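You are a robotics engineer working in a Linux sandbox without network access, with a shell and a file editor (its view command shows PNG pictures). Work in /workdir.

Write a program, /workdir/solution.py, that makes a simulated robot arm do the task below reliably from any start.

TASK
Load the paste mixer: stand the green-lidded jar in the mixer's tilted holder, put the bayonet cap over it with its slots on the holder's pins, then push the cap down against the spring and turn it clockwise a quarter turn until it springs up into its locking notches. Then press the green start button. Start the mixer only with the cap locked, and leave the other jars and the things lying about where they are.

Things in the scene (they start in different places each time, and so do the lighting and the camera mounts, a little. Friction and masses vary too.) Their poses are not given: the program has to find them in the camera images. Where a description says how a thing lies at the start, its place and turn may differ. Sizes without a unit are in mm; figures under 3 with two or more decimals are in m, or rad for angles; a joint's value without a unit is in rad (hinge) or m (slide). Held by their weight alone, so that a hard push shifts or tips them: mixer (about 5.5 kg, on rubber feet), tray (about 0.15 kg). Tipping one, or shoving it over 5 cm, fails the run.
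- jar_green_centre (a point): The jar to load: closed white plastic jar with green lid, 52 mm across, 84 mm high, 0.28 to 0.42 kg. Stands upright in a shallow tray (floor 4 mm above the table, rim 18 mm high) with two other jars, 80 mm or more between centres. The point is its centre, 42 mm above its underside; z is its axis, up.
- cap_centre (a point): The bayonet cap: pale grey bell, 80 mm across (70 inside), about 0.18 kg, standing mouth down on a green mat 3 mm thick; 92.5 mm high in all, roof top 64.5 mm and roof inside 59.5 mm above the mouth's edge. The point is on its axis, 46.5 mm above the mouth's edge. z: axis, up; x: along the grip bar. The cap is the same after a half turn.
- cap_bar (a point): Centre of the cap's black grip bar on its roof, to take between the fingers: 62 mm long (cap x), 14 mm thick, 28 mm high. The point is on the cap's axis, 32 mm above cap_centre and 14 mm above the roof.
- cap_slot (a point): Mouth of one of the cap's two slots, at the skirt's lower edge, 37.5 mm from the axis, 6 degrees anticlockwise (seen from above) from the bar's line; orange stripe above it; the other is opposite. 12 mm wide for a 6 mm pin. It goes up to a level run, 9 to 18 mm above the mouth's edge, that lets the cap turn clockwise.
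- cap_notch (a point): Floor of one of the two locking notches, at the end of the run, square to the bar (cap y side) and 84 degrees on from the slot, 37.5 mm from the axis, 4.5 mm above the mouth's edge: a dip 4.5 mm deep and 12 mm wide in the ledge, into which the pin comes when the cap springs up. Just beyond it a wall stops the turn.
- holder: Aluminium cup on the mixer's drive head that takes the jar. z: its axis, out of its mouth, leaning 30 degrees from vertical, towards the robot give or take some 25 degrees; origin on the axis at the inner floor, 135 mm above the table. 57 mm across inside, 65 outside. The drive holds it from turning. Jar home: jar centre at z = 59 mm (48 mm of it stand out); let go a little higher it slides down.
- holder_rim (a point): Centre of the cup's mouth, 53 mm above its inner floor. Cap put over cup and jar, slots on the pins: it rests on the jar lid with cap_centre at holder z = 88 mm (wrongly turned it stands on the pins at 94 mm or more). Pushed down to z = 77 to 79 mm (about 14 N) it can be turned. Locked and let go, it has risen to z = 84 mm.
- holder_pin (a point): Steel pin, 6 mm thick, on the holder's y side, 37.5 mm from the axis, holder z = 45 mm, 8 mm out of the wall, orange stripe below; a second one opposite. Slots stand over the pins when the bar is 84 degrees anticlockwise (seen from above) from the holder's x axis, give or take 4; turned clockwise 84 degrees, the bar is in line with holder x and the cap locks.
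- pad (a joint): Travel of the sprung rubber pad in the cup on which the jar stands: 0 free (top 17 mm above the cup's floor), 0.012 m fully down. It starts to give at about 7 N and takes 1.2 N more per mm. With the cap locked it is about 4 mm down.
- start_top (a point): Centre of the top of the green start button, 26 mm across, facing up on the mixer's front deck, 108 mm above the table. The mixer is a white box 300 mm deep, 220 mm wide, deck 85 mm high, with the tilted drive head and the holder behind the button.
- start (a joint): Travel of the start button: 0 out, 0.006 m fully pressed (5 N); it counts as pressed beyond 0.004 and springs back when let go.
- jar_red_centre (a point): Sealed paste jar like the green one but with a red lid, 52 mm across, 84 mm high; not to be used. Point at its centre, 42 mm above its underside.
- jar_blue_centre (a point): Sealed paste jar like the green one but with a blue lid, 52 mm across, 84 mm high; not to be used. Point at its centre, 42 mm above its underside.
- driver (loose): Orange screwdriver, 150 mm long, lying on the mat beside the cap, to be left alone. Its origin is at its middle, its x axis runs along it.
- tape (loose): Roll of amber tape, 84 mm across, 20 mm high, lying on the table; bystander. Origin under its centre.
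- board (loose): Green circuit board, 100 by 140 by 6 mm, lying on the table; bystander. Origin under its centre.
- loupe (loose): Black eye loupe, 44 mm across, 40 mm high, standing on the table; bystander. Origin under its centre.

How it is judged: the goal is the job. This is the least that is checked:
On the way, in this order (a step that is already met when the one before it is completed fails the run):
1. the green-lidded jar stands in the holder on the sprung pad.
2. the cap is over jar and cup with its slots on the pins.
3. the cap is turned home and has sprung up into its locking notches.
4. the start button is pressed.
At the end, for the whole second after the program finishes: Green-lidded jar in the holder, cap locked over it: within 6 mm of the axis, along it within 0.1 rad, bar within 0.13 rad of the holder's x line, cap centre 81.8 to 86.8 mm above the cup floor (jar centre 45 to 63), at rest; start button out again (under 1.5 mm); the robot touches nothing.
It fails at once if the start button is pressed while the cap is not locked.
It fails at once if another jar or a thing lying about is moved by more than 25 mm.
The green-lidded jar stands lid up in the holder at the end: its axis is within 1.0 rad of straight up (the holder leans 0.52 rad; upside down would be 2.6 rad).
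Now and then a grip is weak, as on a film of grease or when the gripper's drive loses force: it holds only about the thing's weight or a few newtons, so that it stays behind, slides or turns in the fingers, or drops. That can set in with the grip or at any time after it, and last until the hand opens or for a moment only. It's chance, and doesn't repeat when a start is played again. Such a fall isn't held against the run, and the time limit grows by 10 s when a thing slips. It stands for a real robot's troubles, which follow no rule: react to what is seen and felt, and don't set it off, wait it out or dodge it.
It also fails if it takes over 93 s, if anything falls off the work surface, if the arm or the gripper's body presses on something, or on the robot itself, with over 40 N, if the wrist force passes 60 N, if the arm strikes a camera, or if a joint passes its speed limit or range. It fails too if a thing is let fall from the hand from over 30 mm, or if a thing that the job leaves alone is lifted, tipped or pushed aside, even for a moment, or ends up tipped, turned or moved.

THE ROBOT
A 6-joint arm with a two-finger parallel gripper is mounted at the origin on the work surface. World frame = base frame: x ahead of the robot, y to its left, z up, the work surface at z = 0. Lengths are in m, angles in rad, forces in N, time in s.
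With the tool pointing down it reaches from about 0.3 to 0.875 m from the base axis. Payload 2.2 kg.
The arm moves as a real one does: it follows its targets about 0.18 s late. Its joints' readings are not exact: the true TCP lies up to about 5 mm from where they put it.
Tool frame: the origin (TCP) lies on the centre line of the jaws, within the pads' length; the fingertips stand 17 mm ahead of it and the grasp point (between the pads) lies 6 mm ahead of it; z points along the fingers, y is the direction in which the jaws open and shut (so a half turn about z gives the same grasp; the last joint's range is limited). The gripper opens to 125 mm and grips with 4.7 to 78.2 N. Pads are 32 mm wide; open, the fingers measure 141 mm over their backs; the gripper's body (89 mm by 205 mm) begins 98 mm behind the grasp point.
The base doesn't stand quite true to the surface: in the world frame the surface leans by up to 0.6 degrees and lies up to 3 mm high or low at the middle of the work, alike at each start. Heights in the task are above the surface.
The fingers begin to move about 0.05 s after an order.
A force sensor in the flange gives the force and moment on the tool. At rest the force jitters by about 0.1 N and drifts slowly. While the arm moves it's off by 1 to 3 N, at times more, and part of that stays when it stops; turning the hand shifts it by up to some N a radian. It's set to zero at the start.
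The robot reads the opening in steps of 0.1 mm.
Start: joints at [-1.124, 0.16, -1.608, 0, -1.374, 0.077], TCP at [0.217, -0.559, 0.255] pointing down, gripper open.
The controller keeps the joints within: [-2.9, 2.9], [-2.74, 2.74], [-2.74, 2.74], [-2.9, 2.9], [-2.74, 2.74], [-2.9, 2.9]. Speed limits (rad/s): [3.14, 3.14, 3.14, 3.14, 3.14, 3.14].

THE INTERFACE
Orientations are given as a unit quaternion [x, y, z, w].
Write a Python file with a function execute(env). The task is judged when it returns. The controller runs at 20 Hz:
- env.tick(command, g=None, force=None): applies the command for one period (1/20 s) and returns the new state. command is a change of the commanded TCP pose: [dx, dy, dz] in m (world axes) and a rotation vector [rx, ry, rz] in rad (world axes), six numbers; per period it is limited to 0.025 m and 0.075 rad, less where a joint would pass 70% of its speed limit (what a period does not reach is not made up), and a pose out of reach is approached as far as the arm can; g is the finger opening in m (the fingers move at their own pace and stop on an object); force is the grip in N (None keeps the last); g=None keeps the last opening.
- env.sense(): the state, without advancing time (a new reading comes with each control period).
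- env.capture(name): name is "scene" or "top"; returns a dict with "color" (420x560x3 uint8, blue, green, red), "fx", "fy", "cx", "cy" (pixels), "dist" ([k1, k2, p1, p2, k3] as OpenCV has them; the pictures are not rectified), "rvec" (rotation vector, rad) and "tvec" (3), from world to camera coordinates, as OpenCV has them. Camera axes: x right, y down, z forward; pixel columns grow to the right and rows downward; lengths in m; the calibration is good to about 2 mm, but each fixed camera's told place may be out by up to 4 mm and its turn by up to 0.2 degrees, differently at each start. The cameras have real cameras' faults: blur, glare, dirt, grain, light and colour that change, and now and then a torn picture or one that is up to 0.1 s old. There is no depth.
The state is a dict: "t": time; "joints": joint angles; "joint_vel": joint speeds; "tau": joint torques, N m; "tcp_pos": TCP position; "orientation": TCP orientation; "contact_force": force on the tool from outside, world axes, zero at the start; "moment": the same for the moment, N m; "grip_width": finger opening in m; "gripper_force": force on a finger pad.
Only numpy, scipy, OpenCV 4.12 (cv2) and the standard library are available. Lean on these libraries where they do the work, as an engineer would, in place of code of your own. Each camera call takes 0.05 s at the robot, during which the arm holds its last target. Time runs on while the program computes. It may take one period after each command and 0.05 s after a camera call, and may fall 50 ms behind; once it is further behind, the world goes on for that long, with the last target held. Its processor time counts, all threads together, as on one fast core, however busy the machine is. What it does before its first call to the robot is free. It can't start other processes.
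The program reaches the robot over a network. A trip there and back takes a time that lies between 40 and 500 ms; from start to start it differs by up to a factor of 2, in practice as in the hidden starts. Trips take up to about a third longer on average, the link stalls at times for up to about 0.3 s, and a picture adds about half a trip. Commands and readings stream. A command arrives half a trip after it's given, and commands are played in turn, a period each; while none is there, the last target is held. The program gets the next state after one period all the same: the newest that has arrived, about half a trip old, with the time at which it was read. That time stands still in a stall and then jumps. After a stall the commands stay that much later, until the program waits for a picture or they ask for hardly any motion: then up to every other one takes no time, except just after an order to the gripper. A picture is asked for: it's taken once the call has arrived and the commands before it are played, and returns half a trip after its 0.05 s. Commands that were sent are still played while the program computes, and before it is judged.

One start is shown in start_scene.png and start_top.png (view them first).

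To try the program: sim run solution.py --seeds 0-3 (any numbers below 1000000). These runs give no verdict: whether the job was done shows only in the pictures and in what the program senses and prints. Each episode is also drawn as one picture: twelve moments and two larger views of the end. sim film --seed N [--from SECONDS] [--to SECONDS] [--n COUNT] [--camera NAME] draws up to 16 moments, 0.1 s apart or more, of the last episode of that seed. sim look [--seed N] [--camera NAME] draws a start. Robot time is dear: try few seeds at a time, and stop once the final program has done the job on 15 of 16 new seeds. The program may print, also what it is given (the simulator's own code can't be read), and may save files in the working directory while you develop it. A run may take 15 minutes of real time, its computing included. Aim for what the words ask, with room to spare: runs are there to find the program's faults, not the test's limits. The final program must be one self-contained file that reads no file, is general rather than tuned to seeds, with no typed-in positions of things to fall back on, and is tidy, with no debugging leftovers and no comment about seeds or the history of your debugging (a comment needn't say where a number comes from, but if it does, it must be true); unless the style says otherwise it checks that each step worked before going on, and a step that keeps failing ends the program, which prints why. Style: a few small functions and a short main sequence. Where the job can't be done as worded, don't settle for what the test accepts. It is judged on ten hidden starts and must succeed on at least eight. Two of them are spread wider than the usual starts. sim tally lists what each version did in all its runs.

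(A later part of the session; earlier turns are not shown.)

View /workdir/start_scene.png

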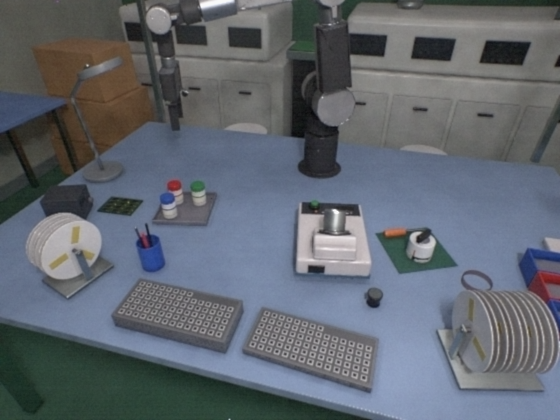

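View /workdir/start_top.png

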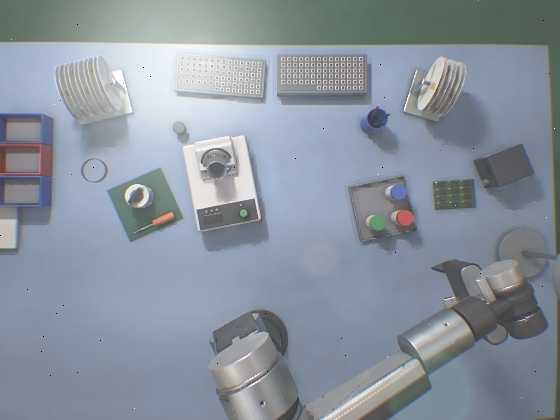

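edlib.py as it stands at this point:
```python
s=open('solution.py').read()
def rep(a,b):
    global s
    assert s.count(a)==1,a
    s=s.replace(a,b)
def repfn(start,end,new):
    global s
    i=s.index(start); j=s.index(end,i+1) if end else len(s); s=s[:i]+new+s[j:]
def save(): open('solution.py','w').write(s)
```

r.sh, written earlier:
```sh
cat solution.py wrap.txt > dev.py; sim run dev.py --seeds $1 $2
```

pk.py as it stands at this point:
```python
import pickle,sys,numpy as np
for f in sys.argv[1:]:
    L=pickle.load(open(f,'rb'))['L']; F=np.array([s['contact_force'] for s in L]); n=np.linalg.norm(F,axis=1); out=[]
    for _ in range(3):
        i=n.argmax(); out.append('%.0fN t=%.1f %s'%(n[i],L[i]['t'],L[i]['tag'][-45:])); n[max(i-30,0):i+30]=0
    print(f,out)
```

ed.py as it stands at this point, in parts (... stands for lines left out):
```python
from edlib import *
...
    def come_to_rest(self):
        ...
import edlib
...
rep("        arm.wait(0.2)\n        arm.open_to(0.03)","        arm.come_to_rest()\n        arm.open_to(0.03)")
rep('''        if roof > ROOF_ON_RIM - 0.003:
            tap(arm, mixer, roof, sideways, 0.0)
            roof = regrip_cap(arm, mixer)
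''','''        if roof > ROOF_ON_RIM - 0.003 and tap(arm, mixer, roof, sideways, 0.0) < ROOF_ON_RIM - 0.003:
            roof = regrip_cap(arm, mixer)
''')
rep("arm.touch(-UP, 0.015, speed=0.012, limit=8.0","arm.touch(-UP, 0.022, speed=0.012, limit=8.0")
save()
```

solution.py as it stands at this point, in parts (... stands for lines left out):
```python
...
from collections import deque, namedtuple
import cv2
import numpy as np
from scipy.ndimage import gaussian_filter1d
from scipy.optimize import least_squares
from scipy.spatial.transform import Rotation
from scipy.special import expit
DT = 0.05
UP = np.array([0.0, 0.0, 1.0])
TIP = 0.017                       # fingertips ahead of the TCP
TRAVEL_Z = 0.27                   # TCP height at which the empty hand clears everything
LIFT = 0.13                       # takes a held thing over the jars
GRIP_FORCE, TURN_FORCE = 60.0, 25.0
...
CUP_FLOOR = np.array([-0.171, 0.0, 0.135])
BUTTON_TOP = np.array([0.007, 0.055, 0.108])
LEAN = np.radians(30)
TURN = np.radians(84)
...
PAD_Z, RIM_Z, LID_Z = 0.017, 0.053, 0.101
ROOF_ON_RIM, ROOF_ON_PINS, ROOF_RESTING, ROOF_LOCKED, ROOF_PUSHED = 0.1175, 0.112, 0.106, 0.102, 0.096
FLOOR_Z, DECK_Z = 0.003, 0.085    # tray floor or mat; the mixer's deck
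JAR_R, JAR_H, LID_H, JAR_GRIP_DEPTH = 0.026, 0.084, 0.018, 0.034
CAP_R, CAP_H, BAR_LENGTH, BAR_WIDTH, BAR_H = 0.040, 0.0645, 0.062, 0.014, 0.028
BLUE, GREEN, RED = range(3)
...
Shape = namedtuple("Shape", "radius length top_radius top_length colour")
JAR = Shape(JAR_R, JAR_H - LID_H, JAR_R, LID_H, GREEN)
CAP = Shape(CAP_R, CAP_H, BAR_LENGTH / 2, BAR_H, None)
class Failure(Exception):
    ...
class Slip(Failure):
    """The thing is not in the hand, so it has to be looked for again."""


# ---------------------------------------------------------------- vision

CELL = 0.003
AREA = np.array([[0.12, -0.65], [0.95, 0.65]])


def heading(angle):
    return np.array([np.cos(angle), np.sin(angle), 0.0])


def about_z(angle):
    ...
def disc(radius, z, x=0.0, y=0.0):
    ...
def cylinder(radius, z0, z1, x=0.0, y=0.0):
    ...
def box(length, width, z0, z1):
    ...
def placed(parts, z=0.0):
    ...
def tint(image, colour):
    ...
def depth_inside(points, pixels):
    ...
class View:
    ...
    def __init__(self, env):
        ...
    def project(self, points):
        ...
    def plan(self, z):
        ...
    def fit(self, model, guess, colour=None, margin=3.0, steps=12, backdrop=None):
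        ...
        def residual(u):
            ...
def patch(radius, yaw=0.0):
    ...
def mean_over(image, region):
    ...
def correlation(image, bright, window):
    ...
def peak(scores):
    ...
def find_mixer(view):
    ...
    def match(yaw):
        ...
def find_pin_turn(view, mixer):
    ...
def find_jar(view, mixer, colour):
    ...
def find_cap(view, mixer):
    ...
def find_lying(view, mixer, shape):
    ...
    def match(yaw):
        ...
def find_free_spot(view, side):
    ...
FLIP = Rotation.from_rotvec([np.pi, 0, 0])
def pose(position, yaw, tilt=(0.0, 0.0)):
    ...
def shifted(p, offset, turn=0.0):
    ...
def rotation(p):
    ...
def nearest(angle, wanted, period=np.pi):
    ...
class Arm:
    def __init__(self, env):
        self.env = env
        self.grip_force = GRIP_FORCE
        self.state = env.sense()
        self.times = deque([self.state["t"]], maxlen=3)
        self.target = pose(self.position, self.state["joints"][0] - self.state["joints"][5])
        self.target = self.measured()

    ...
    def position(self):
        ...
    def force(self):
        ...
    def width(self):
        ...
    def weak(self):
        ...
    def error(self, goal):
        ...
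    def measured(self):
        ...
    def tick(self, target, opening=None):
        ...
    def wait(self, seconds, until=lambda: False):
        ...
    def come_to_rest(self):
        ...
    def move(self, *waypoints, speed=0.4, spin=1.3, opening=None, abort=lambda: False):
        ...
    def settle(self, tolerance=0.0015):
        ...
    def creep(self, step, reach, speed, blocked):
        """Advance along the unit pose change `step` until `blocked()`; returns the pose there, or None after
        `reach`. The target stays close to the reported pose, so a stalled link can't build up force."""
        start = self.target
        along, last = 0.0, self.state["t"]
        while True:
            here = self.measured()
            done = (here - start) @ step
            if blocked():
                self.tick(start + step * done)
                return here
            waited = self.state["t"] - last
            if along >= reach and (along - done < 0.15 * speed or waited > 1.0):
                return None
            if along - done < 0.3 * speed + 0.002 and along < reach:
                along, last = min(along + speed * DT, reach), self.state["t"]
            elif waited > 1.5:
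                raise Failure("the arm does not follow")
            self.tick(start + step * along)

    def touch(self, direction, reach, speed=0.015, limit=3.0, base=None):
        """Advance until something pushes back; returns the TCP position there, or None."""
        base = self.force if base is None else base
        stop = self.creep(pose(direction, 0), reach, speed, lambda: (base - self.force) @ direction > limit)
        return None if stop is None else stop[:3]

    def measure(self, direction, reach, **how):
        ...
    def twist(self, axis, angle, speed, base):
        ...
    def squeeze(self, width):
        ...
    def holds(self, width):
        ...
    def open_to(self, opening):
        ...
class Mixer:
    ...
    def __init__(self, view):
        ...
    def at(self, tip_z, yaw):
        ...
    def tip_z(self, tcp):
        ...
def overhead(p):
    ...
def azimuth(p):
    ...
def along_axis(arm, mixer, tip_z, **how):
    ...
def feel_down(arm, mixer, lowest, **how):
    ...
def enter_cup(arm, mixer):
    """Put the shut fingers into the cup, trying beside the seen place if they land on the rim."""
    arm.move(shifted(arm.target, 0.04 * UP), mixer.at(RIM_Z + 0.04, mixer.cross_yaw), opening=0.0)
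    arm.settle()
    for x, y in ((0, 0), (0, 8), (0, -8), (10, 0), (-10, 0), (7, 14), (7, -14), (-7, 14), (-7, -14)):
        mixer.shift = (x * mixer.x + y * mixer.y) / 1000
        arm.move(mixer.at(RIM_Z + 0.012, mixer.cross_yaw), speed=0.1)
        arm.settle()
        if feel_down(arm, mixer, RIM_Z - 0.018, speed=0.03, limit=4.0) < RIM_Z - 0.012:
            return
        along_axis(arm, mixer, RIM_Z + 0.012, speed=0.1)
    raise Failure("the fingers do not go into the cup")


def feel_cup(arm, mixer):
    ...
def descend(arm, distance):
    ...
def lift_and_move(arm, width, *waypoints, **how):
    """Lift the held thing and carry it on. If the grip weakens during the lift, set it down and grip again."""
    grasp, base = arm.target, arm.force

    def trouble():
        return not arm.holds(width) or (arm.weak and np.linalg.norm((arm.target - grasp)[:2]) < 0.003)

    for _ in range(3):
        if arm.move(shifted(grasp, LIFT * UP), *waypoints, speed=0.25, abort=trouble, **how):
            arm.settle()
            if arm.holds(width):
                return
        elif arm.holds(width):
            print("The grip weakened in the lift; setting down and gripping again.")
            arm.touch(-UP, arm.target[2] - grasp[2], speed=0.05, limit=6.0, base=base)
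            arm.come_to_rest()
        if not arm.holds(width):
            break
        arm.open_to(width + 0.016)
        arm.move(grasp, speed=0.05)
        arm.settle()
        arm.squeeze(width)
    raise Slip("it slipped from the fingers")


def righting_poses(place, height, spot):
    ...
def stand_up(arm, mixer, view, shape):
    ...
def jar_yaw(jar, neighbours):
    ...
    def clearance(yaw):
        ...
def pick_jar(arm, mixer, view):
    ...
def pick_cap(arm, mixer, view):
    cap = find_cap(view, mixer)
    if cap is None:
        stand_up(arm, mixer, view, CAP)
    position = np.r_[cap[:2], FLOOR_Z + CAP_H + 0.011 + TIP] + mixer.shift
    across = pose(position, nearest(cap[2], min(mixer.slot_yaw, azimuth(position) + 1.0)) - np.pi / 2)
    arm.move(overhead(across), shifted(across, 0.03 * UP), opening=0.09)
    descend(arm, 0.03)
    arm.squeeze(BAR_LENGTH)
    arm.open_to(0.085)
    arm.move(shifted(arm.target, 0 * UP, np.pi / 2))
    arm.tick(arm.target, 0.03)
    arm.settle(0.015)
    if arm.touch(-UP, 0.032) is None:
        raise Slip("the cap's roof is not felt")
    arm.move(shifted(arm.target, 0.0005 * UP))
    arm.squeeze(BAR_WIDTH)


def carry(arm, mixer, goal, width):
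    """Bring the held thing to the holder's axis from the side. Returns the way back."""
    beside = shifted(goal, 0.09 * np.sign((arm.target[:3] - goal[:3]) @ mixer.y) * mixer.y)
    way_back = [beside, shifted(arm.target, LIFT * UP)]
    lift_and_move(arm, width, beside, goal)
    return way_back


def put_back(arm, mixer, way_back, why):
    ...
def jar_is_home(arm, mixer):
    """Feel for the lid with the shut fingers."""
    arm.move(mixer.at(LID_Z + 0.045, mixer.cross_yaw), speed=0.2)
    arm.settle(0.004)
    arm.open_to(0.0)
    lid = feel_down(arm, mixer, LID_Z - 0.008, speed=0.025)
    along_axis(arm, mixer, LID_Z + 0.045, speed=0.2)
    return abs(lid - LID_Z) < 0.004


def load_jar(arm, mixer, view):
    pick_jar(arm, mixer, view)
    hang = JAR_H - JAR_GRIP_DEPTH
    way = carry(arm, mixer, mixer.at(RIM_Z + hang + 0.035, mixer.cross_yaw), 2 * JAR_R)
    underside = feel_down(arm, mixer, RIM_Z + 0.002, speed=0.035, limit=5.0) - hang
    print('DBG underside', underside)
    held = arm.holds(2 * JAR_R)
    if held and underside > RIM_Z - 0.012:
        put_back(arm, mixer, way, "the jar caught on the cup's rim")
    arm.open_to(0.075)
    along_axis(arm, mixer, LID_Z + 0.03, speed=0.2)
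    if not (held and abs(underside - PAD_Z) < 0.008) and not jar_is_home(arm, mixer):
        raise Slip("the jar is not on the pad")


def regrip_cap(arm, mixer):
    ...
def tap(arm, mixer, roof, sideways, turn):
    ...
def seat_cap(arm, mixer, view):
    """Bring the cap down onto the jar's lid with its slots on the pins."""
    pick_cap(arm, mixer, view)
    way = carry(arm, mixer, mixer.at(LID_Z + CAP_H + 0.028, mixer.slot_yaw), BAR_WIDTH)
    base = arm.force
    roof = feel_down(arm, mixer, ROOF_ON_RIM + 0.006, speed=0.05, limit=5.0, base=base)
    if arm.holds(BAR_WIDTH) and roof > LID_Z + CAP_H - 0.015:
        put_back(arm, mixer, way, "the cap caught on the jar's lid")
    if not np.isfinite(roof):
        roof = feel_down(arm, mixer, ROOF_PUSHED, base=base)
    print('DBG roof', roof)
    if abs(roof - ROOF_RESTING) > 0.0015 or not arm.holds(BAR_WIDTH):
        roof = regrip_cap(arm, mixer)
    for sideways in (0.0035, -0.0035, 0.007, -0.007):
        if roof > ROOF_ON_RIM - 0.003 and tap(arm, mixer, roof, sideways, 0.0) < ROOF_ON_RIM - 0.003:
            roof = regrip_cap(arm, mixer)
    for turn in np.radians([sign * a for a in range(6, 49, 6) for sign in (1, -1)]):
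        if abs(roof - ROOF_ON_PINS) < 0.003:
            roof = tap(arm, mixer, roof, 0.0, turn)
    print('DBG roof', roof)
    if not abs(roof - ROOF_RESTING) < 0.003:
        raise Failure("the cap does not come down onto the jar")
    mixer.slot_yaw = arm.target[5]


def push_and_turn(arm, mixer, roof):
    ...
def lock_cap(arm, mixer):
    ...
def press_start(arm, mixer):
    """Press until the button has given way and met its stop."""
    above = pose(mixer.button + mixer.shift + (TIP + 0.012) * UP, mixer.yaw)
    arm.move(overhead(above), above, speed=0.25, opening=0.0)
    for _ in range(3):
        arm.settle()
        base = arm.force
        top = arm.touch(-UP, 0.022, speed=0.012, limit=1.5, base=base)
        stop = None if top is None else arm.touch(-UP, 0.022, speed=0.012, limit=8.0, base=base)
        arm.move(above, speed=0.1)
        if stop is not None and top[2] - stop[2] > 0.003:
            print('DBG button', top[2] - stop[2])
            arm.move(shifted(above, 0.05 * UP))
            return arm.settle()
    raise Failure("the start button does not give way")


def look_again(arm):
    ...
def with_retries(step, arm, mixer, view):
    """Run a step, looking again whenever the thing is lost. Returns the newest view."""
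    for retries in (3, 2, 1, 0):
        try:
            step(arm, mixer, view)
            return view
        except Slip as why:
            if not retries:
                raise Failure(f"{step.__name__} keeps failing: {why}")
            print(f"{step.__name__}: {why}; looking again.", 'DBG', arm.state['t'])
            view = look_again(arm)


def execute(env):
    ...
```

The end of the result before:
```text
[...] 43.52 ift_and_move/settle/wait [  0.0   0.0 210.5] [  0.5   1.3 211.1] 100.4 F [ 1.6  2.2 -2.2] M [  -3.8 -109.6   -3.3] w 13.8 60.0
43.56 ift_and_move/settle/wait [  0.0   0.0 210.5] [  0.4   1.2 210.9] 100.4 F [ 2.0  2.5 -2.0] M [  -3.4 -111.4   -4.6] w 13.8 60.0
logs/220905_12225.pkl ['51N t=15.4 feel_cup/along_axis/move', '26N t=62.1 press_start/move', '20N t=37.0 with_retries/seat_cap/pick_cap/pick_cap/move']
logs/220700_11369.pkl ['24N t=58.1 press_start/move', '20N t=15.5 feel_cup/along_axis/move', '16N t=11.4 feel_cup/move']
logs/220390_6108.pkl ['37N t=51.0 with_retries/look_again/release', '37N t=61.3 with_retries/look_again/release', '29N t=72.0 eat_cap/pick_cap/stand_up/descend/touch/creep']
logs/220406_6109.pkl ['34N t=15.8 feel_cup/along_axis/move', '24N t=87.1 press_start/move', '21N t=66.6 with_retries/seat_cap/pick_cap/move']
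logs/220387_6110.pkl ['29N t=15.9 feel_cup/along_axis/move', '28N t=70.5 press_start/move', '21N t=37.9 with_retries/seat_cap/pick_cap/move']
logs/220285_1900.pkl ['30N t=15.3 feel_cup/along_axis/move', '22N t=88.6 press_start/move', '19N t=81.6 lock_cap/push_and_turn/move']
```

```bash
cd /workdir; cat > ed.py <<'E'
from edlib import *
rep('''`reach`. The target stays close to the reported pose, so a stalled link can't build up force."""''','''`reach`. It pauses while the link is stalled or the arm lags, so that force can't build up unseen."""''')
rep('''            if along - done < 0.3 * speed + 0.002 and along < reach:
''','''            if along < reach and along - done < 0.3 * speed + 0.002 and self.times[-1] > self.times[-2]:
''')
rep('deque([self.state["t"]], maxlen=3)','deque([self.state["t"]] * 3, maxlen=3)')
rep('def touch(self, direction, reach, speed=0.015,','def touch(self, direction, reach, speed=0.01,')
rep('''        arm.move(mixer.at(RIM_Z + 0.012, mixer.cross_yaw), speed=0.1)
        arm.settle()
        if feel_down(arm, mixer, RIM_Z - 0.018, speed=0.03, limit=4.0) < RIM_Z - 0.012:
            return
''','''        arm.move(mixer.at(RIM_Z + 0.011, mixer.cross_yaw), speed=0.1)
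        arm.settle()
        if arm.touch(-mixer.axis, 0.023, speed=0.018, limit=4.0) is None:
            return
''')
rep("along_axis(arm, mixer, RIM_Z + 0.012, speed=0.1)","along_axis(arm, mixer, RIM_Z + 0.011, speed=0.1)")
rep('''    """Lift the held thing and carry it on. If the grip weakens during the lift, set it down and grip again."""
    grasp, base = arm.target, arm.force

    def trouble():
''','''    """Lift the held thing and carry it on. If the grip weakens during the lift, set it down and grip again.
    Returns whether the grip stayed firm all the way."""
    grasp, base = arm.target, arm.force
    weak = []

    def trouble():
        weak.append(arm.weak)
''')
rep('''    for _ in range(3):
        if arm.move(shifted(grasp''','''    for _ in range(3):
        weak.clear()
        if arm.move(shifted(grasp''')
rep('''            if arm.holds(width):
                return
''','''            if arm.holds(width):
                return not (any(weak) or arm.weak)
''')
rep('''from the side. Returns the way back."""''','''from the side. Returns the way back, and a speed at which
    to lower it: slow if it may have slid in the fingers."""''')
rep('''    lift_and_move(arm, width, beside, goal)
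    return way_back
''','''    if lift_and_move(arm, width, beside, goal):
        return way_back, 0.04
    print("The grip was weak on the way; lowering slowly.")
    return way_back, 0.018
''')
rep("    way = carry(arm, mixer, mixer.at(RIM_Z","    way_back, speed = carry(arm, mixer, mixer.at(RIM_Z")
rep("    way = carry(arm, mixer, mixer.at(LID_Z","    way_back, speed = carry(arm, mixer, mixer.at(LID_Z")
rep("speed=0.035, limit=5.0) - hang","speed=speed, limit=5.0) - hang")
rep("ROOF_ON_RIM + 0.006, speed=0.05,","ROOF_ON_RIM + 0.003, speed=speed,")
rep('put_back(arm, mixer, way, "the jar','put_back(arm, mixer, way_back, "the jar')
rep('put_back(arm, mixer, way, "the cap','put_back(arm, mixer, way_back, "the cap')
rep("arm.touch(-UP, 0.022, speed=0.012, limit=1.5","arm.touch(-UP, 0.022, limit=1.5")
rep("arm.touch(-UP, 0.022, speed=0.012, limit=8.0","arm.touch(-UP, 0.022, limit=8.0")
rep("feel_down(arm, mixer, LID_Z - 0.008, speed=0.025)","feel_down(arm, mixer, LID_Z - 0.008, speed=0.02)")
rep("    arm.move(shifted(arm.target, 0.0005 * UP))","    arm.move(shifted(arm.target, 0.0005 * UP))")
save()
E
python3 ed.py; sh r.sh 40-47 | grep -v drawn | tee o.txt; python3 pk.py $(grep -o 'logs/.*' o.txt)
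```

```text
seed 40: ran (58.98 s, 0.88 s of it while the program computed)
  peaks (forces smoothed over 0.04 s; joint_speed as a share of its limit): {'wrist_N': 18.64, 'joint_speed': 0.48}
  printed:
    DBG shift [5.42218814e-03 6.45166186e-04 7.32355370e-05] 0.05045190798284431
    DBG underside 0.019346938002385072
    DBG roof 0.1060604432051499
    DBG roof 0.1060604432051499
    DBG turned 88.72353636401553 0.09601460259483603
    DBG locked 0.10223270983417435
    DBG button 0.005657654154357802
    Done: jar loaded, cap locked, start pressed.
    logs/221123_13182.pkl
seed 41: ran (61.38 s, 0.92 s of it while the program computed)
  peaks (forces smoothed over 0.04 s; joint_speed as a share of its limit): {'wrist_N': 17.61, 'joint_speed': 0.5}
  printed:
    DBG shift [ 0.00294347 -0.00951446 -0.00068787] 0.05155623712391494
    DBG underside 0.01863391539200973
    DBG roof 0.10614748494833873
    DBG roof 0.10614748494833873
    DBG turned 89.44320539864036 0.09579704659272523
    DBG locked 0.1022779128098919
    DBG button 0.005302480971764417
    Done: jar loaded, cap locked, start pressed.
    logs/221128_13185.pkl
seed 42: ran (62.57 s, 0.74 s of it while the program computed)
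  peaks (forces smoothed over 0.04 s; joint_speed as a share of its limit): {'wrist_N': 17.17, 'joint_speed': 0.53}
  printed:
    DBG shift [-0.00238771 -0.00373185 -0.00117441] 0.053315891507415045
    DBG underside 0.01663592913185348
    DBG roof 0.10615850118961213
    DBG roof 0.10615850118961213
    DBG turned 90.13945198354112 0.095887938792588
    DBG locked 0.10232258022681706
    DBG button 0.005903156246282001
    Done: jar loaded, cap locked, start pressed.
    logs/221140_13183.pkl
seed 43: ran (62.34 s, 0.87 s of it while the program computed)
  peaks (forces smoothed over 0.04 s; joint_speed as a share of its limit): {'wrist_N': 17.9, 'joint_speed': 0.52}
  printed:
    DBG shift [ 0.00127415 -0.0062058  -0.00066016] 0.052215096586521736
    DBG underside 0.017144350210274772
    DBG roof 0.10612352679435409
    DBG roof 0.10612352679435409
    DBG turned 88.4191874777477 0.0959259358385546
    DBG locked 0.1023870059993971
    DBG button 0.005726718039323508
    Done: jar loaded, cap locked, start pressed.
    logs/221143_13186.pkl
seed 44: ran (60.64 s, 0.76 s of it while the program computed)
  peaks (forces smoothed over 0.04 s; joint_speed as a share of its limit): {'wrist_N': 18.06, 'joint_speed': 0.53}
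  printed:
    DBG shift [-0.00376298 -0.00348784 -0.00026717] 0.05493981165177353
    DBG underside 0.014588286605822356
    DBG roof 0.10614823118872345
    DBG roof 0.10614823118872345
    DBG turned 89.52163519175174 0.0959000069534851
    DBG locked 0.102319480430377
    DBG button 0.004651038180038258
    Done: jar loaded, cap locked, start pressed.
    logs/221285_13843.pkl
seed 45: ran (62.29 s, 0.85 s of it while the program computed)
  peaks (forces smoothed over 0.04 s; joint_speed as a share of its limit): {'wrist_N': 17.05, 'joint_speed': 0.54}
  printed:
    DBG shift [-0.0054372  -0.00118867 -0.00080683] 0.05507261658062751
    The grip weakened in the lift; setting down and gripping again.
    DBG underside 0.014277631047190084
    DBG roof 0.10603822055818049
    DBG roof 0.10603822055818049
    DBG turned 89.08052666488527 0.09617178491227092
    DBG locked 0.10238621293232769
    DBG button 0.006052954054589804
    Done: jar loaded, cap locked, start pressed.
    logs/221297_13846.pkl
seed 46: ran (61.51 s, 1.41 s of it while the program computed)
  peaks (forces smoothed over 0.04 s; joint_speed as a share of its limit): {'wrist_N': 15.86, 'joint_speed': 0.58}
  printed:
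    DBG shift [-0.00423961 -0.00551816 -0.00144176] 0.054009042194325896
    DBG underside 0.014352850525520156
    DBG roof 0.10612238631919066
    DBG roof 0.10612238631919066
    DBG turned 89.31860329384523 0.09600917541669038
    DBG locked 0.10224989080724485
    DBG button 0.005977907902592006
    Done: jar loaded, cap locked, start pressed.
    logs/221303_14172.pkl
seed 47: ran (61.63 s, 0.88 s of it while the program computed)
  peaks (forces smoothed over 0.04 s; joint_speed as a share of its limit): {'wrist_N': 26.87, 'joint_speed': 0.41}
  printed:
    DBG shift [-0.00511711 -0.00895074 -0.00073623] 0.054170041024299426
    DBG underside 0.01837978354349737
    The grip is weak; gripping again.
    DBG roof 0.10634225794366317
    DBG roof 0.10634225794366317
    DBG turned 89.02186482692832 0.09611500254837342
    DBG locked 0.10242343202544833
    DBG button 0.005979591009914187
    Done: jar loaded, cap locked, start pressed.
    logs/221328_14175.pkl
8 run
logs/221123_13182.pkl ['20N t=14.9 feel_cup/along_axis/move', '20N t=48.8 lock_cap/push_and_turn/move', '18N t=56.6 press_start/move']
logs/221128_13185.pkl ['18N t=38.9 with_retries/seat_cap/pick_cap/squeeze', '18N t=16.7 feel_cup/along_axis/move', '16N t=58.9 press_start/move']
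logs/221140_13183.pkl ['16N t=52.4 lock_cap/push_and_turn/move', '15N t=39.2 with_retries/seat_cap/pick_cap/squeeze', '15N t=60.2 press_start/move']
logs/221143_13186.pkl ['19N t=18.5 feel_cup/along_axis/move', '19N t=52.0 lock_cap/push_and_turn/move', '19N t=16.8 feel_cup/feel_down/measure/move']
logs/221285_13843.pkl ['22N t=15.5 feel_cup/along_axis/move', '19N t=50.4 lock_cap/push_and_turn/twist/creep', '18N t=58.3 press_start/move']
logs/221297_13846.pkl ['20N t=15.6 feel_cup/along_axis/move', '19N t=52.1 lock_cap/push_and_turn/move', '19N t=47.8 lock_cap/push_and_turn/twist/creep']
logs/221303_14172.pkl ['16N t=59.1 press_start/move', '16N t=51.2 lock_cap/push_and_turn/move', '15N t=16.5 feel_cup/along_axis/move']
logs/221328_14175.pkl ['28N t=16.4 feel_cup/along_axis/move', '17N t=51.3 lock_cap/push_and_turn/twist/creep', '16N t=47.0 lock_cap/push_and_turn/move']
```

```bash
cd /workdir; cat > ed.py <<'E'
from edlib import *
import edlib,re
rep("nearest(cap[2], min(mixer.slot_yaw, azimuth(position) + 1.0)) - np.pi / 2)","nearest(cap[2] + np.pi / 2, azimuth(position) - 0.7))")
rep(", 'DBG', arm.state['t'])",")")
edlib.s=re.sub(r" *print\('DBG.*\n","",edlib.s)
rep("[[0.12, -0.65], [0.95, 0.65]]","[[0.12, -0.7], [0.95, 0.7]]")
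save()
E
python3 ed.py; cat solution.py; python3 -m pyflakes solution.py; sim tally | tail -8
```

```text
"""Load the paste mixer: jar into the tilted holder, bayonet cap on and locked, start button pressed.

The top camera finds the things to within several millimetres. The fits are tighter than that, so the
cup is then located by touch, and jar and cap are centred in the hand by two squeezes at right angles.

A pose is [x, y, z, tilt_x, tilt_y, yaw]: the tool points down with its x axis at `yaw`, and is then
tilted by the horizontal rotation vector. Yaw is never wrapped, which keeps the last joint in range.
"""
from collections import deque, namedtuple

import cv2
import numpy as np
from scipy.ndimage import gaussian_filter1d
from scipy.optimize import least_squares
from scipy.spatial.transform import Rotation
from scipy.special import expit

DT = 0.05
UP = np.array([0.0, 0.0, 1.0])
TIP = 0.017                       # fingertips ahead of the TCP
TRAVEL_Z = 0.27                   # TCP height at which the empty hand clears everything
LIFT = 0.13                       # takes a held thing over the jars
GRIP_FORCE, TURN_FORCE = 60.0, 25.0

# Mixer frame: on the table under the centre of the dark front panel, x towards the mixer's front.
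CUP_FLOOR = np.array([-0.171, 0.0, 0.135])
BUTTON_TOP = np.array([0.007, 0.055, 0.108])
LEAN = np.radians(30)
TURN = np.radians(84)

# Heights along the holder's axis, above the cup's floor.
PAD_Z, RIM_Z, LID_Z = 0.017, 0.053, 0.101
ROOF_ON_RIM, ROOF_ON_PINS, ROOF_RESTING, ROOF_LOCKED, ROOF_PUSHED = 0.1175, 0.112, 0.106, 0.102, 0.096

FLOOR_Z, DECK_Z = 0.003, 0.085    # tray floor or mat; the mixer's deck
JAR_R, JAR_H, LID_H, JAR_GRIP_DEPTH = 0.026, 0.084, 0.018, 0.034
CAP_R, CAP_H, BAR_LENGTH, BAR_WIDTH, BAR_H = 0.040, 0.0645, 0.062, 0.014, 0.028
BLUE, GREEN, RED = range(3)

# A white cylinder with a top on it, whose colour is None if it is black.
Shape = namedtuple("Shape", "radius length top_radius top_length colour")
JAR = Shape(JAR_R, JAR_H - LID_H, JAR_R, LID_H, GREEN)
CAP = Shape(CAP_R, CAP_H, BAR_LENGTH / 2, BAR_H, None)


class Failure(Exception):
    """A step did not work."""


class Slip(Failure):
    """The thing is not in the hand, so it has to be looked for again."""


# ---------------------------------------------------------------- vision

CELL = 0.003
AREA = np.array([[0.12, -0.7], [0.95, 0.7]])


def heading(angle):
    return np.array([np.cos(angle), np.sin(angle), 0.0])


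def about_z(angle):
    return Rotation.from_rotvec(angle * UP)


def disc(radius, z, x=0.0, y=0.0):
    a = np.linspace(0, 2 * np.pi, 20, endpoint=False)
    return np.c_[x + radius * np.cos(a), y + radius * np.sin(a), np.full_like(a, z)]


def cylinder(radius, z0, z1, x=0.0, y=0.0):
    return np.r_[disc(radius, z0, x, y), disc(radius, z1, x, y)]


def box(length, width, z0, z1):
    return np.array([(x * length, y * width, z) for x in (-.5, .5) for y in (-.5, .5) for z in (z0, z1)])


def placed(parts, z=0.0):
    """A model for `View.fit`: the parts standing at height z, as a function of (x, y[, yaw])."""
    return lambda x, y, yaw=0.0: [about_z(yaw).apply(part) + [x, y, z] for part in parts]


def tint(image, colour):
    """By how much one colour channel exceeds both others."""
    a, b = (image[..., c] for c in range(3) if c != colour)
    return np.maximum(image[..., colour] - np.maximum(a, b), 0)


def depth_inside(points, pixels):
    """Signed distance of each pixel from the convex outline of the points, positive inside."""
    hull = points[cv2.convexHull(points.astype(np.float32), returnPoints=False)[:, 0]]
    edge = np.roll(hull, -1, 0) - hull
    normal = np.c_[-edge[:, 1], edge[:, 0]] / np.linalg.norm(edge, axis=1)[:, None]
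    return (pixels @ normal.T - (hull * normal).sum(1)).min(1)


class View:
    """The median of three top pictures, which removes a torn one, with the camera's calibration."""

    def __init__(self, env):
        shots = [env.capture("top") for _ in range(3)]
        self.image = np.median([s["color"] for s in shots], axis=0).astype(np.float32)
        s = shots[0]
        matrix = np.array([[s["fx"], 0, s["cx"]], [0, s["fy"], s["cy"]], [0, 0, 1]])
        self.camera = s["rvec"], s["tvec"], matrix, s["dist"]

    def project(self, points):
        return cv2.projectPoints(points.reshape(-1, 3), *self.camera)[0].reshape(*points.shape[:-1], 2)

    def plan(self, z):
        """The work area resampled on the level plane at height z; rows run along x, columns along y."""
        x, y = np.meshgrid(*(np.arange(lo, hi, 5 * CELL) for lo, hi in AREA.T), indexing="ij")
        coarse = self.project(np.dstack([x, y, np.full_like(x, z)])).astype(np.float32)
        return cv2.remap(self.image, cv2.resize(coarse, None, fx=5, fy=5)[2:-2, 2:-2], None, cv2.INTER_LINEAR)

    def fit(self, model, guess, colour=None, margin=3.0, steps=12, backdrop=None):
        """Refine (x, y[, yaw]) so that the model's convex parts, painted in order in whatever colours
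        suit best, match the picture. Returns the result and the share of variance explained."""
        outline = self.project(np.vstack(model(*guess)))
        lo = np.maximum(outline.min(0) - margin, 0).astype(int)
        hi = np.minimum(outline.max(0) + margin + 1, self.image.shape[1::-1]).astype(int)
        pixels = np.mgrid[lo[0]:hi[0], lo[1]:hi[1]].reshape(2, -1).T
        pixels = pixels[depth_inside(outline, pixels) > -margin]
        seen = self.image[pixels[:, 1], pixels[:, 0]]
        if colour is not None:
            seen = tint(seen, colour)
        unit = np.array([0.002, 0.002, 0.04])[:len(guess)]

        def residual(u):
            layers = [np.ones(len(pixels))]
            for part in model(*(guess + (u - 1) * unit)):
                cover = expit(depth_inside(self.project(part), pixels) / 0.35)
                layers = [layer * (1 - cover) for layer in layers] + [cover]
            if backdrop is not None:
                layers += list(layers[0] * backdrop[pixels[:, 1], pixels[:, 0]].T / 255)
            layers = np.array(layers).T
            return (layers @ np.linalg.lstsq(layers, seen, rcond=1e-4)[0] - seen).ravel()

        best = least_squares(residual, np.ones(len(guess)), diff_step=0.05, max_nfev=steps, ftol=1e-3,
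                             loss="soft_l1", f_scale=15)
        return guess + (best.x - 1) * unit, 1 - np.mean(best.fun ** 2) / (seen.var(0).mean() + 1e-6)


def patch(radius, yaw=0.0):
    """Coordinates of a square template's cells in a frame turned by yaw."""
    n = round(radius / CELL)
    x, y = np.mgrid[-n:n + 1, -n:n + 1] * CELL
    return x * np.cos(yaw) + y * np.sin(yaw), y * np.cos(yaw) - x * np.sin(yaw)


def mean_over(image, region):
    return cv2.filter2D(image, -1, (region / region.sum()).astype(np.float32))


def correlation(image, bright, window):
    """How well the plan image around each cell looks like `bright` within `window`, from 0 to 1."""
    image = np.ascontiguousarray(image, np.float32)
    mean = mean_over(image, window)
    spread = np.sqrt(np.maximum(mean_over(image ** 2, window) - mean ** 2, 1.0))
    share = bright[window].mean()
    contrast = (mean_over(image, bright & window) - mean) / (1 - share)
    return contrast * np.sqrt(share * (1 - share)) / spread * (contrast > 10)


def peak(scores):
    """(score, x, y) of the best cell."""
    cell = np.unravel_index(scores.argmax(), scores.shape)
    return scores[cell], *(AREA[0] + CELL * np.array(cell))


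def find_mixer(view):
    """(x, y, yaw) of the mixer frame, from the dark panel on the white deck and the button in it."""
    deck = view.plan(DECK_Z)[..., GREEN]

    def match(yaw):
        x, y = patch(0.13, yaw)
        window = (x > -0.07) & (x < 0.041) & (abs(y) < 0.107)
        return *peak(correlation(deck, (abs(x) > 0.035) | (abs(y) > 0.1), window)), yaw

    rough = max(map(match, np.pi + np.radians(np.arange(-42, 43, 7))))
    score, *guess = max(rough, *map(match, rough[3] + np.radians([-2.3, 2.3])))
    if score < 0.6:
        raise Failure("the mixer is not in view")
    parts = [box(0.0714, 0.2, DECK_Z, DECK_Z + 0.0005), cylinder(0.012, 0.1, BUTTON_TOP[2], *BUTTON_TOP[:2])]
    return view.fit(placed(parts), guess, margin=1.6)[0]


def find_pin_turn(view, mixer):
    """How far the holder is turned about its axis, from the two dark screws in the back of its flange."""
    turns = np.radians(np.arange(-40, 40.1, 0.5))
    a = (turns + np.radians([[[126], [135], [144]], [[216], [225], [234]]])).reshape(6, -1, 1)
    ring = mixer.floor + 0.003 * mixer.axis + 0.038 * (np.cos(a) * mixer.x + np.sin(a) * mixer.y)
    grey = cv2.remap(view.image, view.project(ring).astype(np.float32), None, cv2.INTER_CUBIC)[..., GREEN]
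    darkness = np.minimum(grey[0::3], grey[2::3]) - grey[1::3]
    return turns[gaussian_filter1d(np.sqrt(np.maximum(darkness, 0)).sum(0), 3).argmax()]


def find_jar(view, mixer, colour):
    """(x, y) of the upright jar with this lid colour, or None."""
    lids, r = tint(view.plan(FLOOR_Z + JAR_H), colour), np.hypot(*patch(0.036))
    score, *guess = peak(correlation(lids, r < JAR_R, r < 0.036) * mixer.beside)
    place, quality = view.fit(placed([cylinder(JAR_R, JAR_H - 0.008, JAR_H)], FLOOR_Z), guess, colour)
    return place if score > 0.7 and quality > 0.7 else None


def find_cap(view, mixer):
    """(x, y, yaw of the bar) of the upright cap, or None."""
    roofs, r = view.plan(FLOOR_Z + CAP_H)[..., RED], np.hypot(*patch(0.05))
    score, x, y = peak(correlation(roofs, (r > 0.021) & (r < CAP_R), r < 0.05) * mixer.beside)
    model = placed([cylinder(CAP_R, 0, CAP_H), disc(CAP_R, CAP_H), disc(0.022, CAP_H),
                    box(BAR_LENGTH, BAR_WIDTH, CAP_H, CAP_H + BAR_H)], FLOOR_Z)
    tries = [view.fit(model, [x, y, yaw], margin=1, steps=1) for yaw in np.arange(8) * np.pi / 8]
    place, quality = view.fit(model, max(tries, key=lambda t: t[1])[0], margin=1)
    return place if score > 0.47 and quality > 0.55 else None


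def find_lying(view, mixer, shape):
    """(x, y, yaw towards its top) of the middle of a white body that lies where it didn't before, or None."""
    radius, length, top_radius, top_length, colour = shape
    now, then = view.plan(radius), mixer.first_view.plan(radius)
    brighter = (now - then)[..., RED]
    mark = (then - now).min(2) if colour is None else tint(now, colour)

    def match(yaw):
        x, y = patch(0.069, yaw)
        off_body = np.maximum(abs(x) - length / 2, abs(y) - radius)
        off_top = np.maximum(abs(x - (length + top_length) / 2) - top_length / 2, abs(y) - top_radius)
        body = correlation(brighter, off_body < 0, off_body < 0.009)
        core = (off_top < 0) & (abs(y) < top_radius / 2)    # a bar may lie flat or on edge
        top = correlation(mark, core, core | ((off_top > 0) & (off_top < 0.009) & (off_body > 0)))
        return *peak(body * top * mixer.beside), yaw

    score, *guess = max(map(match, np.radians(np.arange(0, 360, 20))))
    parts = [cylinder(radius, -length / 2, length / 2), cylinder(top_radius, length / 2, length / 2 + top_length)]
    model = placed([part[:, ::-1] for part in parts], FLOOR_Z + radius)
    place, quality = view.fit(model, guess, backdrop=mixer.first_view.image)
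    return place if score > 0.4 and quality > 0.45 else None


def find_free_spot(view, side):
    """The plainest patch of table beside the robot, on its left (1) or right (-1)."""
    plan = view.plan(0.0)[..., RED]
    clutter = cv2.blur(abs(cv2.Laplacian(cv2.blur(plan, (3, 3)), -1)), (45, 45))
    spots = [radius * heading(side * angle) for radius in (0.42, 0.48) for angle in (0.9, 1.0, 1.1)]
    return min(spots, key=lambda p: clutter[tuple(((p[:2] - AREA[0]) / CELL).astype(int))])


# ---------------------------------------------------------------- motion

FLIP = Rotation.from_rotvec([np.pi, 0, 0])


def pose(position, yaw, tilt=(0.0, 0.0)):
    return np.r_[position, tilt, yaw]


def shifted(p, offset, turn=0.0):
    return p + np.r_[offset, 0, 0, turn]


def rotation(p):
    return Rotation.from_rotvec([p[3], p[4], 0]) * about_z(p[5]) * FLIP


def nearest(angle, wanted, period=np.pi):
    return angle + period * np.round((wanted - angle) / period)


class Arm:
    def __init__(self, env):
        self.env = env
        self.grip_force = GRIP_FORCE
        self.state = env.sense()
        self.times = deque([self.state["t"]] * 3, maxlen=3)
        self.target = pose(self.position, self.state["joints"][0] - self.state["joints"][5])
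        self.target = self.measured()

    @property
    def position(self):
        return self.state["tcp_pos"]

    @property
    def force(self):
        return self.state["contact_force"]

    @property
    def width(self):
        return self.state["grip_width"]

    @property
    def weak(self):
        return self.state["gripper_force"] < self.grip_force / 2

    def error(self, goal):
        return np.linalg.norm((self.measured() - goal) * [1, 1, 1, 0.1, 0.1, 0.1])

    def measured(self):
        turn = Rotation.from_quat(self.state["orientation"]) * FLIP.inv()
        tilt = Rotation.align_vectors(turn.apply(UP), UP)[0]
        yaw = nearest((tilt.inv() * turn).as_rotvec()[2], self.target[5], 2 * np.pi)
        return pose(self.position, yaw, tilt.as_rotvec()[:2])

    def tick(self, target, opening=None):
        turn = (rotation(target) * rotation(self.target).inv()).as_rotvec()
        self.state = self.env.tick(np.r_[target[:3] - self.target[:3], turn], opening, self.grip_force)
        self.target = target
        self.times.append(self.state["t"])

    def wait(self, seconds, until=lambda: False):
        """Hold the target until the condition is met, at most for this long."""
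        end = self.state["t"] + seconds - DT / 2
        while self.state["t"] < end and not until():
            self.tick(self.target)

    def come_to_rest(self):
        self.wait(0.3)
        self.wait(0.7, until=lambda: abs(self.state["joint_vel"]).max() < 0.015)

    def move(self, *waypoints, speed=0.4, spin=1.3, opening=None, abort=lambda: False):
        """Run through the waypoints with rounded corners; False if `abort` cut the move short."""
        points = np.array([self.target, *waypoints])
        legs = np.diff(points, axis=0)
        durations = np.maximum(np.linalg.norm(legs[:, :3], axis=1) / speed, np.linalg.norm(legs[:, 3:], axis=1) / spin)
        knots = np.r_[0, np.cumsum(np.maximum(durations, DT))]
        blend = 6 if knots[-1] > 0.3 else 3
        times = np.arange(2 - blend, knots[-1] / DT + blend) * DT
        path = [np.convolve(np.interp(times, knots, axis), np.ones(blend) / blend, "valid") for axis in points.T]
        for target in np.transpose(path):
            self.tick(target, opening)
            if abort():
                return False
        return True

    def settle(self, tolerance=0.0015):
        """Wait in free air until the arm has caught up. If it comes to rest elsewhere, the running sum of
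        the commands is off (as it is at the start), and is set right."""
        goal = self.target
        for _ in range(3):
            self.wait(0.7, until=lambda: self.error(goal) < tolerance)
< truncated lines 343-471 >
... (10, 0), (-10, 0), (7, 14), (7, -14), (-7, 14), (-7, -14)):
        mixer.shift = (x * mixer.x + y * mixer.y) / 1000
        arm.move(mixer.at(RIM_Z + 0.011, mixer.cross_yaw), speed=0.1)
        arm.settle()
        if arm.touch(-mixer.axis, 0.023, speed=0.018, limit=4.0) is None:
            return
        along_axis(arm, mixer, RIM_Z + 0.011, speed=0.1)
    raise Failure("the fingers do not go into the cup")


def feel_cup(arm, mixer):
    """Touch the cup's wall on four sides, and its rim, to correct what the camera said."""
    enter_cup(arm, mixer)
    base = arm.force
    for side, opening in ((mixer.y, 0.0), (mixer.x, 0.008)):
        centre = mixer.at(RIM_Z - 0.018, mixer.cross_yaw)
        arm.move(centre, speed=0.06, opening=opening)
        arm.settle(0.004)
        first = arm.touch(side, 0.03, speed=0.02, base=base)
        arm.move(shifted(arm.target, -0.012 * side), speed=0.06)
        second = arm.touch(-side, 0.025, speed=0.02, base=base)
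        if first is None or second is None or not 0.01 < (first - second) @ side < 0.028:
            raise Failure("the cup's wall is not felt where it was seen")
        mixer.shift += side * (((first + second) / 2 - centre[:3]) @ side)
    arm.move(mixer.at(RIM_Z - 0.018, mixer.cross_yaw), mixer.at(RIM_Z + 0.011, mixer.cross_yaw), speed=0.08)
    arm.settle(0.002)
    arm.open_to(0.054)
    rim = feel_down(arm, mixer, RIM_Z - 0.012, base=base)
    if not np.isfinite(rim):
        raise Failure("the cup's rim is not felt")
    mixer.shift += (rim - RIM_Z) * mixer.axis
    along_axis(arm, mixer, RIM_Z + 0.05, speed=0.2)


def descend(arm, distance):
    """Lower the open fingers beside a thing. If they land on something near the end, that is low enough."""
    arm.settle(0.002)
    goal = arm.target[2] - distance
    contact = arm.touch(-UP, distance, speed=0.07, limit=6.0)
    if contact is not None:
        if contact[2] > goal + 0.01:
            raise Slip("the fingers landed on something")
        arm.move(shifted(arm.target, 0.002 * UP))


def lift_and_move(arm, width, *waypoints, **how):
    """Lift the held thing and carry it on. If the grip weakens during the lift, set it down and grip again.
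    Returns whether the grip stayed firm all the way."""
    grasp, base = arm.target, arm.force
    weak = []

    def trouble():
        weak.append(arm.weak)
        return not arm.holds(width) or (arm.weak and np.linalg.norm((arm.target - grasp)[:2]) < 0.003)

    for _ in range(3):
        weak.clear()
        if arm.move(shifted(grasp, LIFT * UP), *waypoints, speed=0.25, abort=trouble, **how):
            arm.settle()
            if arm.holds(width):
                return not (any(weak) or arm.weak)
        elif arm.holds(width):
            print("The grip weakened in the lift; setting down and gripping again.")
            arm.touch(-UP, arm.target[2] - grasp[2], speed=0.05, limit=6.0, base=base)
            arm.come_to_rest()
        if not arm.holds(width):
            break
        arm.open_to(width + 0.016)
        arm.move(grasp, speed=0.05)
        arm.settle()
        arm.squeeze(width)
    raise Slip("it slipped from the fingers")


def righting_poses(place, height, spot):
    """Hand poses to take a lying thing and to stand it on the spot. The hand leans a little towards the
    thing's top at first, and ends a quarter turn further, leaning away round the robot."""
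    away = azimuth(spot) + np.sign(spot[1]) * np.pi / 2
    yaw = nearest(place[2], azimuth(place) - np.sign(spot[1]) * 0.3)
    end_yaw = nearest(away + np.pi + yaw - place[2], azimuth(spot), 2 * np.pi)
    take = pose(np.r_[place[:2], height], yaw, 0.44 * heading(place[2] + np.pi / 2)[:2])
    return take, pose(spot + 0.052 * UP, end_yaw, (np.pi / 2 - 0.44) * heading(away + np.pi / 2)[:2])


def stand_up(arm, mixer, view, shape):
    """Stand a fallen jar or cap on a free spot. Always ends in a Slip, since it must then be found anew."""
    place = find_lying(view, mixer, shape)
    if place is None:
        raise Slip("it is neither standing nor lying on its side on the table")
    spot = find_free_spot(view, 1 if place[1] > 0 else -1)
    take, put = (shifted(p, mixer.shift) for p in righting_poses(place, FLOOR_Z + shape.radius, spot))
    width = 2 * shape.radius
    arm.move(overhead(take), shifted(take, width * UP), spin=1.0, opening=width + 0.026)
    descend(arm, width)
    arm.squeeze(width)
    lift_and_move(arm, width, shifted(put, 0.11 * UP), put, spin=0.9)
    arm.touch(-UP, 0.035, speed=0.025, limit=4.0)
    raise Slip("it had fallen over and has been stood up")


def jar_yaw(jar, neighbours):
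    """The turn of the hand that keeps the fingers furthest from the other jars in both squeezes."""
    def clearance(yaw):
        gaps = [1.0]
        for other in neighbours:
            a = np.abs(about_z(-yaw).apply(np.r_[other - jar, 0])[:2])
            gaps += [np.linalg.norm(np.maximum(b - [0.016, 0.045], 0)) for b in (a, a[::-1])]
        return min(gaps)
    return max(np.radians(np.arange(0, 90, 5)), key=clearance)


def pick_jar(arm, mixer, view):
    jar = find_jar(view, mixer, GREEN)
    if jar is None:
        stand_up(arm, mixer, view, JAR)
    neighbours = [p for p in (find_jar(view, mixer, RED), find_jar(view, mixer, BLUE)) if p is not None]
    position = np.r_[jar, FLOOR_Z + JAR_H - JAR_GRIP_DEPTH + TIP] + mixer.shift
    wanted = min(mixer.cross_yaw, azimuth(position) + 1.7)
    grasp = pose(position, nearest(jar_yaw(jar, neighbours), wanted, np.pi / 2))
    across = shifted(grasp, 0 * UP, -np.pi / 2)
    drop = JAR_GRIP_DEPTH + 0.015
    arm.move(overhead(across), shifted(across, drop * UP), opening=0.072)
    descend(arm, drop)
    arm.squeeze(2 * JAR_R)
    arm.open_to(0.07)
    arm.move(shifted(across, drop * UP), shifted(grasp, drop * UP), speed=0.2)
    descend(arm, drop)
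    arm.squeeze(2 * JAR_R)


def pick_cap(arm, mixer, view):
    cap = find_cap(view, mixer)
    if cap is None:
        stand_up(arm, mixer, view, CAP)
    position = np.r_[cap[:2], FLOOR_Z + CAP_H + 0.011 + TIP] + mixer.shift
    across = pose(position, nearest(cap[2] + np.pi / 2, azimuth(position) - 0.7))
    arm.move(overhead(across), shifted(across, 0.03 * UP), opening=0.09)
    descend(arm, 0.03)
    arm.squeeze(BAR_LENGTH)
    arm.open_to(0.085)
    arm.move(shifted(arm.target, 0 * UP, np.pi / 2))
    arm.tick(arm.target, 0.03)
    arm.settle(0.015)
    if arm.touch(-UP, 0.032) is None:
        raise Slip("the cap's roof is not felt")
    arm.move(shifted(arm.target, 0.0005 * UP))
    arm.squeeze(BAR_WIDTH)


def carry(arm, mixer, goal, width):
    """Bring the held thing to the holder's axis from the side. Returns the way back, and a speed at which
    to lower it: slow if it may have slid in the fingers."""
    beside = shifted(goal, 0.09 * np.sign((arm.target[:3] - goal[:3]) @ mixer.y) * mixer.y)
    way_back = [beside, shifted(arm.target, LIFT * UP)]
    if lift_and_move(arm, width, beside, goal):
        return way_back, 0.04
    print("The grip was weak on the way; lowering slowly.")
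    return way_back, 0.018


def put_back(arm, mixer, way_back, why):
    """Set a thing that sits badly in the hand down where it was taken from."""
    low = shifted(way_back[-1], (0.04 - LIFT) * UP)
    arm.move(shifted(arm.target, 0.03 * mixer.axis), *way_back, low, speed=0.25)
    arm.settle()
    arm.touch(-UP, 0.045, speed=0.03)
    raise Slip(why)


def jar_is_home(arm, mixer):
    """Feel for the lid with the shut fingers."""
    arm.move(mixer.at(LID_Z + 0.045, mixer.cross_yaw), speed=0.2)
    arm.settle(0.004)
    arm.open_to(0.0)
    lid = feel_down(arm, mixer, LID_Z - 0.008, speed=0.02)
    along_axis(arm, mixer, LID_Z + 0.045, speed=0.2)
    return abs(lid - LID_Z) < 0.004


def load_jar(arm, mixer, view):
    pick_jar(arm, mixer, view)
    hang = JAR_H - JAR_GRIP_DEPTH
    way_back, speed = carry(arm, mixer, mixer.at(RIM_Z + hang + 0.035, mixer.cross_yaw), 2 * JAR_R)
    underside = feel_down(arm, mixer, RIM_Z + 0.002, speed=speed, limit=5.0) - hang
    held = arm.holds(2 * JAR_R)
    if held and underside > RIM_Z - 0.012:
        put_back(arm, mixer, way_back, "the jar caught on the cup's rim")
    arm.open_to(0.075)
    along_axis(arm, mixer, LID_Z + 0.03, speed=0.2)
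    if not (held and abs(underside - PAD_Z) < 0.008) and not jar_is_home(arm, mixer):
        raise Slip("the jar is not on the pad")


def regrip_cap(arm, mixer):
    """Let the cap rest on the holder and take it again, centred, with the fingertips on its roof."""
    arm.open_to(0.03)
    arm.move(mixer.at(mixer.tip_z(arm.position) + 0.003, arm.target[5]), speed=0.05)
    arm.come_to_rest()
    roof = feel_down(arm, mixer, ROOF_PUSHED - 0.003)
    if not np.isfinite(roof):
        raise Slip("the cap is not on the holder")
    arm.squeeze(BAR_WIDTH)
    return roof


def tap(arm, mixer, roof, sideways, turn):
    """Lift the cap a little, shift it along its bar or turn it, and lower it again."""
    yaw = mixer.slot_yaw + turn
    goal = mixer.at(roof + 0.003, yaw)
    along_axis(arm, mixer, roof + 0.003, speed=0.05)
    arm.move(shifted(goal, sideways * rotation(goal).apply([1, 0, 0])), speed=0.05, spin=1.0)
    arm.come_to_rest()
    return feel_down(arm, mixer, ROOF_PUSHED)


def seat_cap(arm, mixer, view):
    """Bring the cap down onto the jar's lid with its slots on the pins."""
    pick_cap(arm, mixer, view)
    way_back, speed = carry(arm, mixer, mixer.at(LID_Z + CAP_H + 0.028, mixer.slot_yaw), BAR_WIDTH)
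    base = arm.force
    roof = feel_down(arm, mixer, ROOF_ON_RIM + 0.003, speed=speed, limit=5.0, base=base)
    if arm.holds(BAR_WIDTH) and roof > LID_Z + CAP_H - 0.015:
        put_back(arm, mixer, way_back, "the cap caught on the jar's lid")
    if not np.isfinite(roof):
        roof = feel_down(arm, mixer, ROOF_PUSHED, base=base)
    if abs(roof - ROOF_RESTING) > 0.0015 or not arm.holds(BAR_WIDTH):
        roof = regrip_cap(arm, mixer)
    for sideways in (0.0035, -0.0035, 0.007, -0.007):
        if roof > ROOF_ON_RIM - 0.003 and tap(arm, mixer, roof, sideways, 0.0) < ROOF_ON_RIM - 0.003:
            roof = regrip_cap(arm, mixer)
    for turn in np.radians([sign * a for a in range(6, 49, 6) for sign in (1, -1)]):
        if abs(roof - ROOF_ON_PINS) < 0.003:
            roof = tap(arm, mixer, roof, 0.0, turn)
    if not abs(roof - ROOF_RESTING) < 0.003:
        raise Failure("the cap does not come down onto the jar")
    mixer.slot_yaw = arm.target[5]


def push_and_turn(arm, mixer, roof):
    """Push the cap down to this height and turn it to its stop, slowly where a pin may meet a wall."""
    moment = arm.state["moment"]
    if arm.touch(-mixer.axis, mixer.tip_z(arm.target[:3]) - roof + 0.001, speed=0.02, limit=24.0) is None:
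        arm.come_to_rest()
        arm.move(shifted(arm.target, np.clip(roof - mixer.tip_z(arm.position), -0.001, 0.001) * mixer.axis))
    for angle, speed in ((10, 0.25), (76, 0.7), (97, 0.18)):
        left = arm.target[5] - (mixer.slot_yaw - np.radians(angle))
        if left > 0 and arm.twist(mixer.axis, left, speed, moment) is not None:
            break
    turned = mixer.slot_yaw - arm.target[5]
    arm.move(shifted(arm.target, 0 * UP, np.radians(4)), spin=0.3)
    return turned


def lock_cap(arm, mixer):
    arm.grip_force = TURN_FORCE
    for depth in (0.0, -0.0008, 0.0008):
        turned = push_and_turn(arm, mixer, ROOF_PUSHED + depth)
        along_axis(arm, mixer, ROOF_LOCKED - 0.001, speed=0.02)
        arm.come_to_rest()
        arm.open_to(0.03)
        along_axis(arm, mixer, ROOF_RESTING + 0.003, speed=0.05)
        arm.settle()
        roof = feel_down(arm, mixer, ROOF_PUSHED - 0.003)
        if turned > TURN - 0.1 and abs(roof - ROOF_LOCKED) < 0.002:
            return along_axis(arm, mixer, ROOF_LOCKED + BAR_H + 0.025, speed=0.2)
        print("The cap has not sprung into its notches; turning again.")
        arm.squeeze(BAR_WIDTH)
    raise Failure("the cap does not lock")


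def press_start(arm, mixer):
    """Press until the button has given way and met its stop."""
    above = pose(mixer.button + mixer.shift + (TIP + 0.012) * UP, mixer.yaw)
    arm.move(overhead(above), above, speed=0.25, opening=0.0)
    for _ in range(3):
        arm.settle()
        base = arm.force
        top = arm.touch(-UP, 0.022, limit=1.5, base=base)
        stop = None if top is None else arm.touch(-UP, 0.022, limit=8.0, base=base)
        arm.move(above, speed=0.1)
        if stop is not None and top[2] - stop[2] > 0.003:
            arm.move(shifted(above, 0.05 * UP))
            return arm.settle()
    raise Failure("the start button does not give way")


def look_again(arm):
    """Let go, swing the arm out of the top camera's way and take a new picture."""
    arm.open_to(np.clip(arm.width + 0.025, 0.04, 0.12))
    back = shifted(arm.target, rotation(arm.target).apply([0, 0, -0.07]))
    aside = np.pi / 2 if back[1] > 0 else -np.pi / 2
    arm.move(back, overhead(back), pose(0.45 * heading(aside) + TRAVEL_Z * UP, np.clip(back[5], aside - 2, aside + 2)))
    arm.settle(0.03)
    return View(arm.env)


def with_retries(step, arm, mixer, view):
    """Run a step, looking again whenever the thing is lost. Returns the newest view."""
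    for retries in (3, 2, 1, 0):
        try:
            step(arm, mixer, view)
            return view
        except Slip as why:
            if not retries:
                raise Failure(f"{step.__name__} keeps failing: {why}")
            print(f"{step.__name__}: {why}; looking again.")
            view = look_again(arm)


def execute(env):
    try:
        view = View(env)
        mixer = Mixer(view)
        arm = Arm(env)
        feel_cup(arm, mixer)
        view = with_retries(load_jar, arm, mixer, view)
        with_retries(seat_cap, arm, mixer, view)
        lock_cap(arm, mixer)
        press_start(arm, mixer)
        print("Done: jar loaded, cap locked, start pressed.")
    except Failure as why:
        print("Stopped:", why)
version 9, dev.py: 8 runs, on seeds 20-27; peak wrist force 37 N, highest fall 120 mm, largest shift of a thing to be left alone 20 mm
version 10, dev.py: 4 runs, on seeds 25-28; peak wrist force 28 N, highest fall 125 mm, largest shift of a thing to be left alone 13 mm
version 11, dev.py: 4 runs, on seeds 29-32; peak wrist force 45 N, highest fall 143 mm, largest shift of a thing to be left alone 0 mm
version 12, devA.py: 1 runs, on seeds 33; peak wrist force 25 N, highest fall 0 mm, largest shift of a thing to be left alone 0 mm
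version 13, devB.py: 1 runs, on seeds 34; peak wrist force 33 N, highest fall 1 mm, largest shift of a thing to be left alone 0 mm
version 14, devC.py: 1 runs, on seeds 35; peak wrist force 47 N, highest fall 1 mm, largest shift of a thing to be left alone 0 mm
version 15, dev.py: 8 runs, on seeds 40-47; peak wrist force 27 N, highest fall 2 mm, largest shift of a thing to be left alone 0 mm
The program as it stands hasn't run.
```

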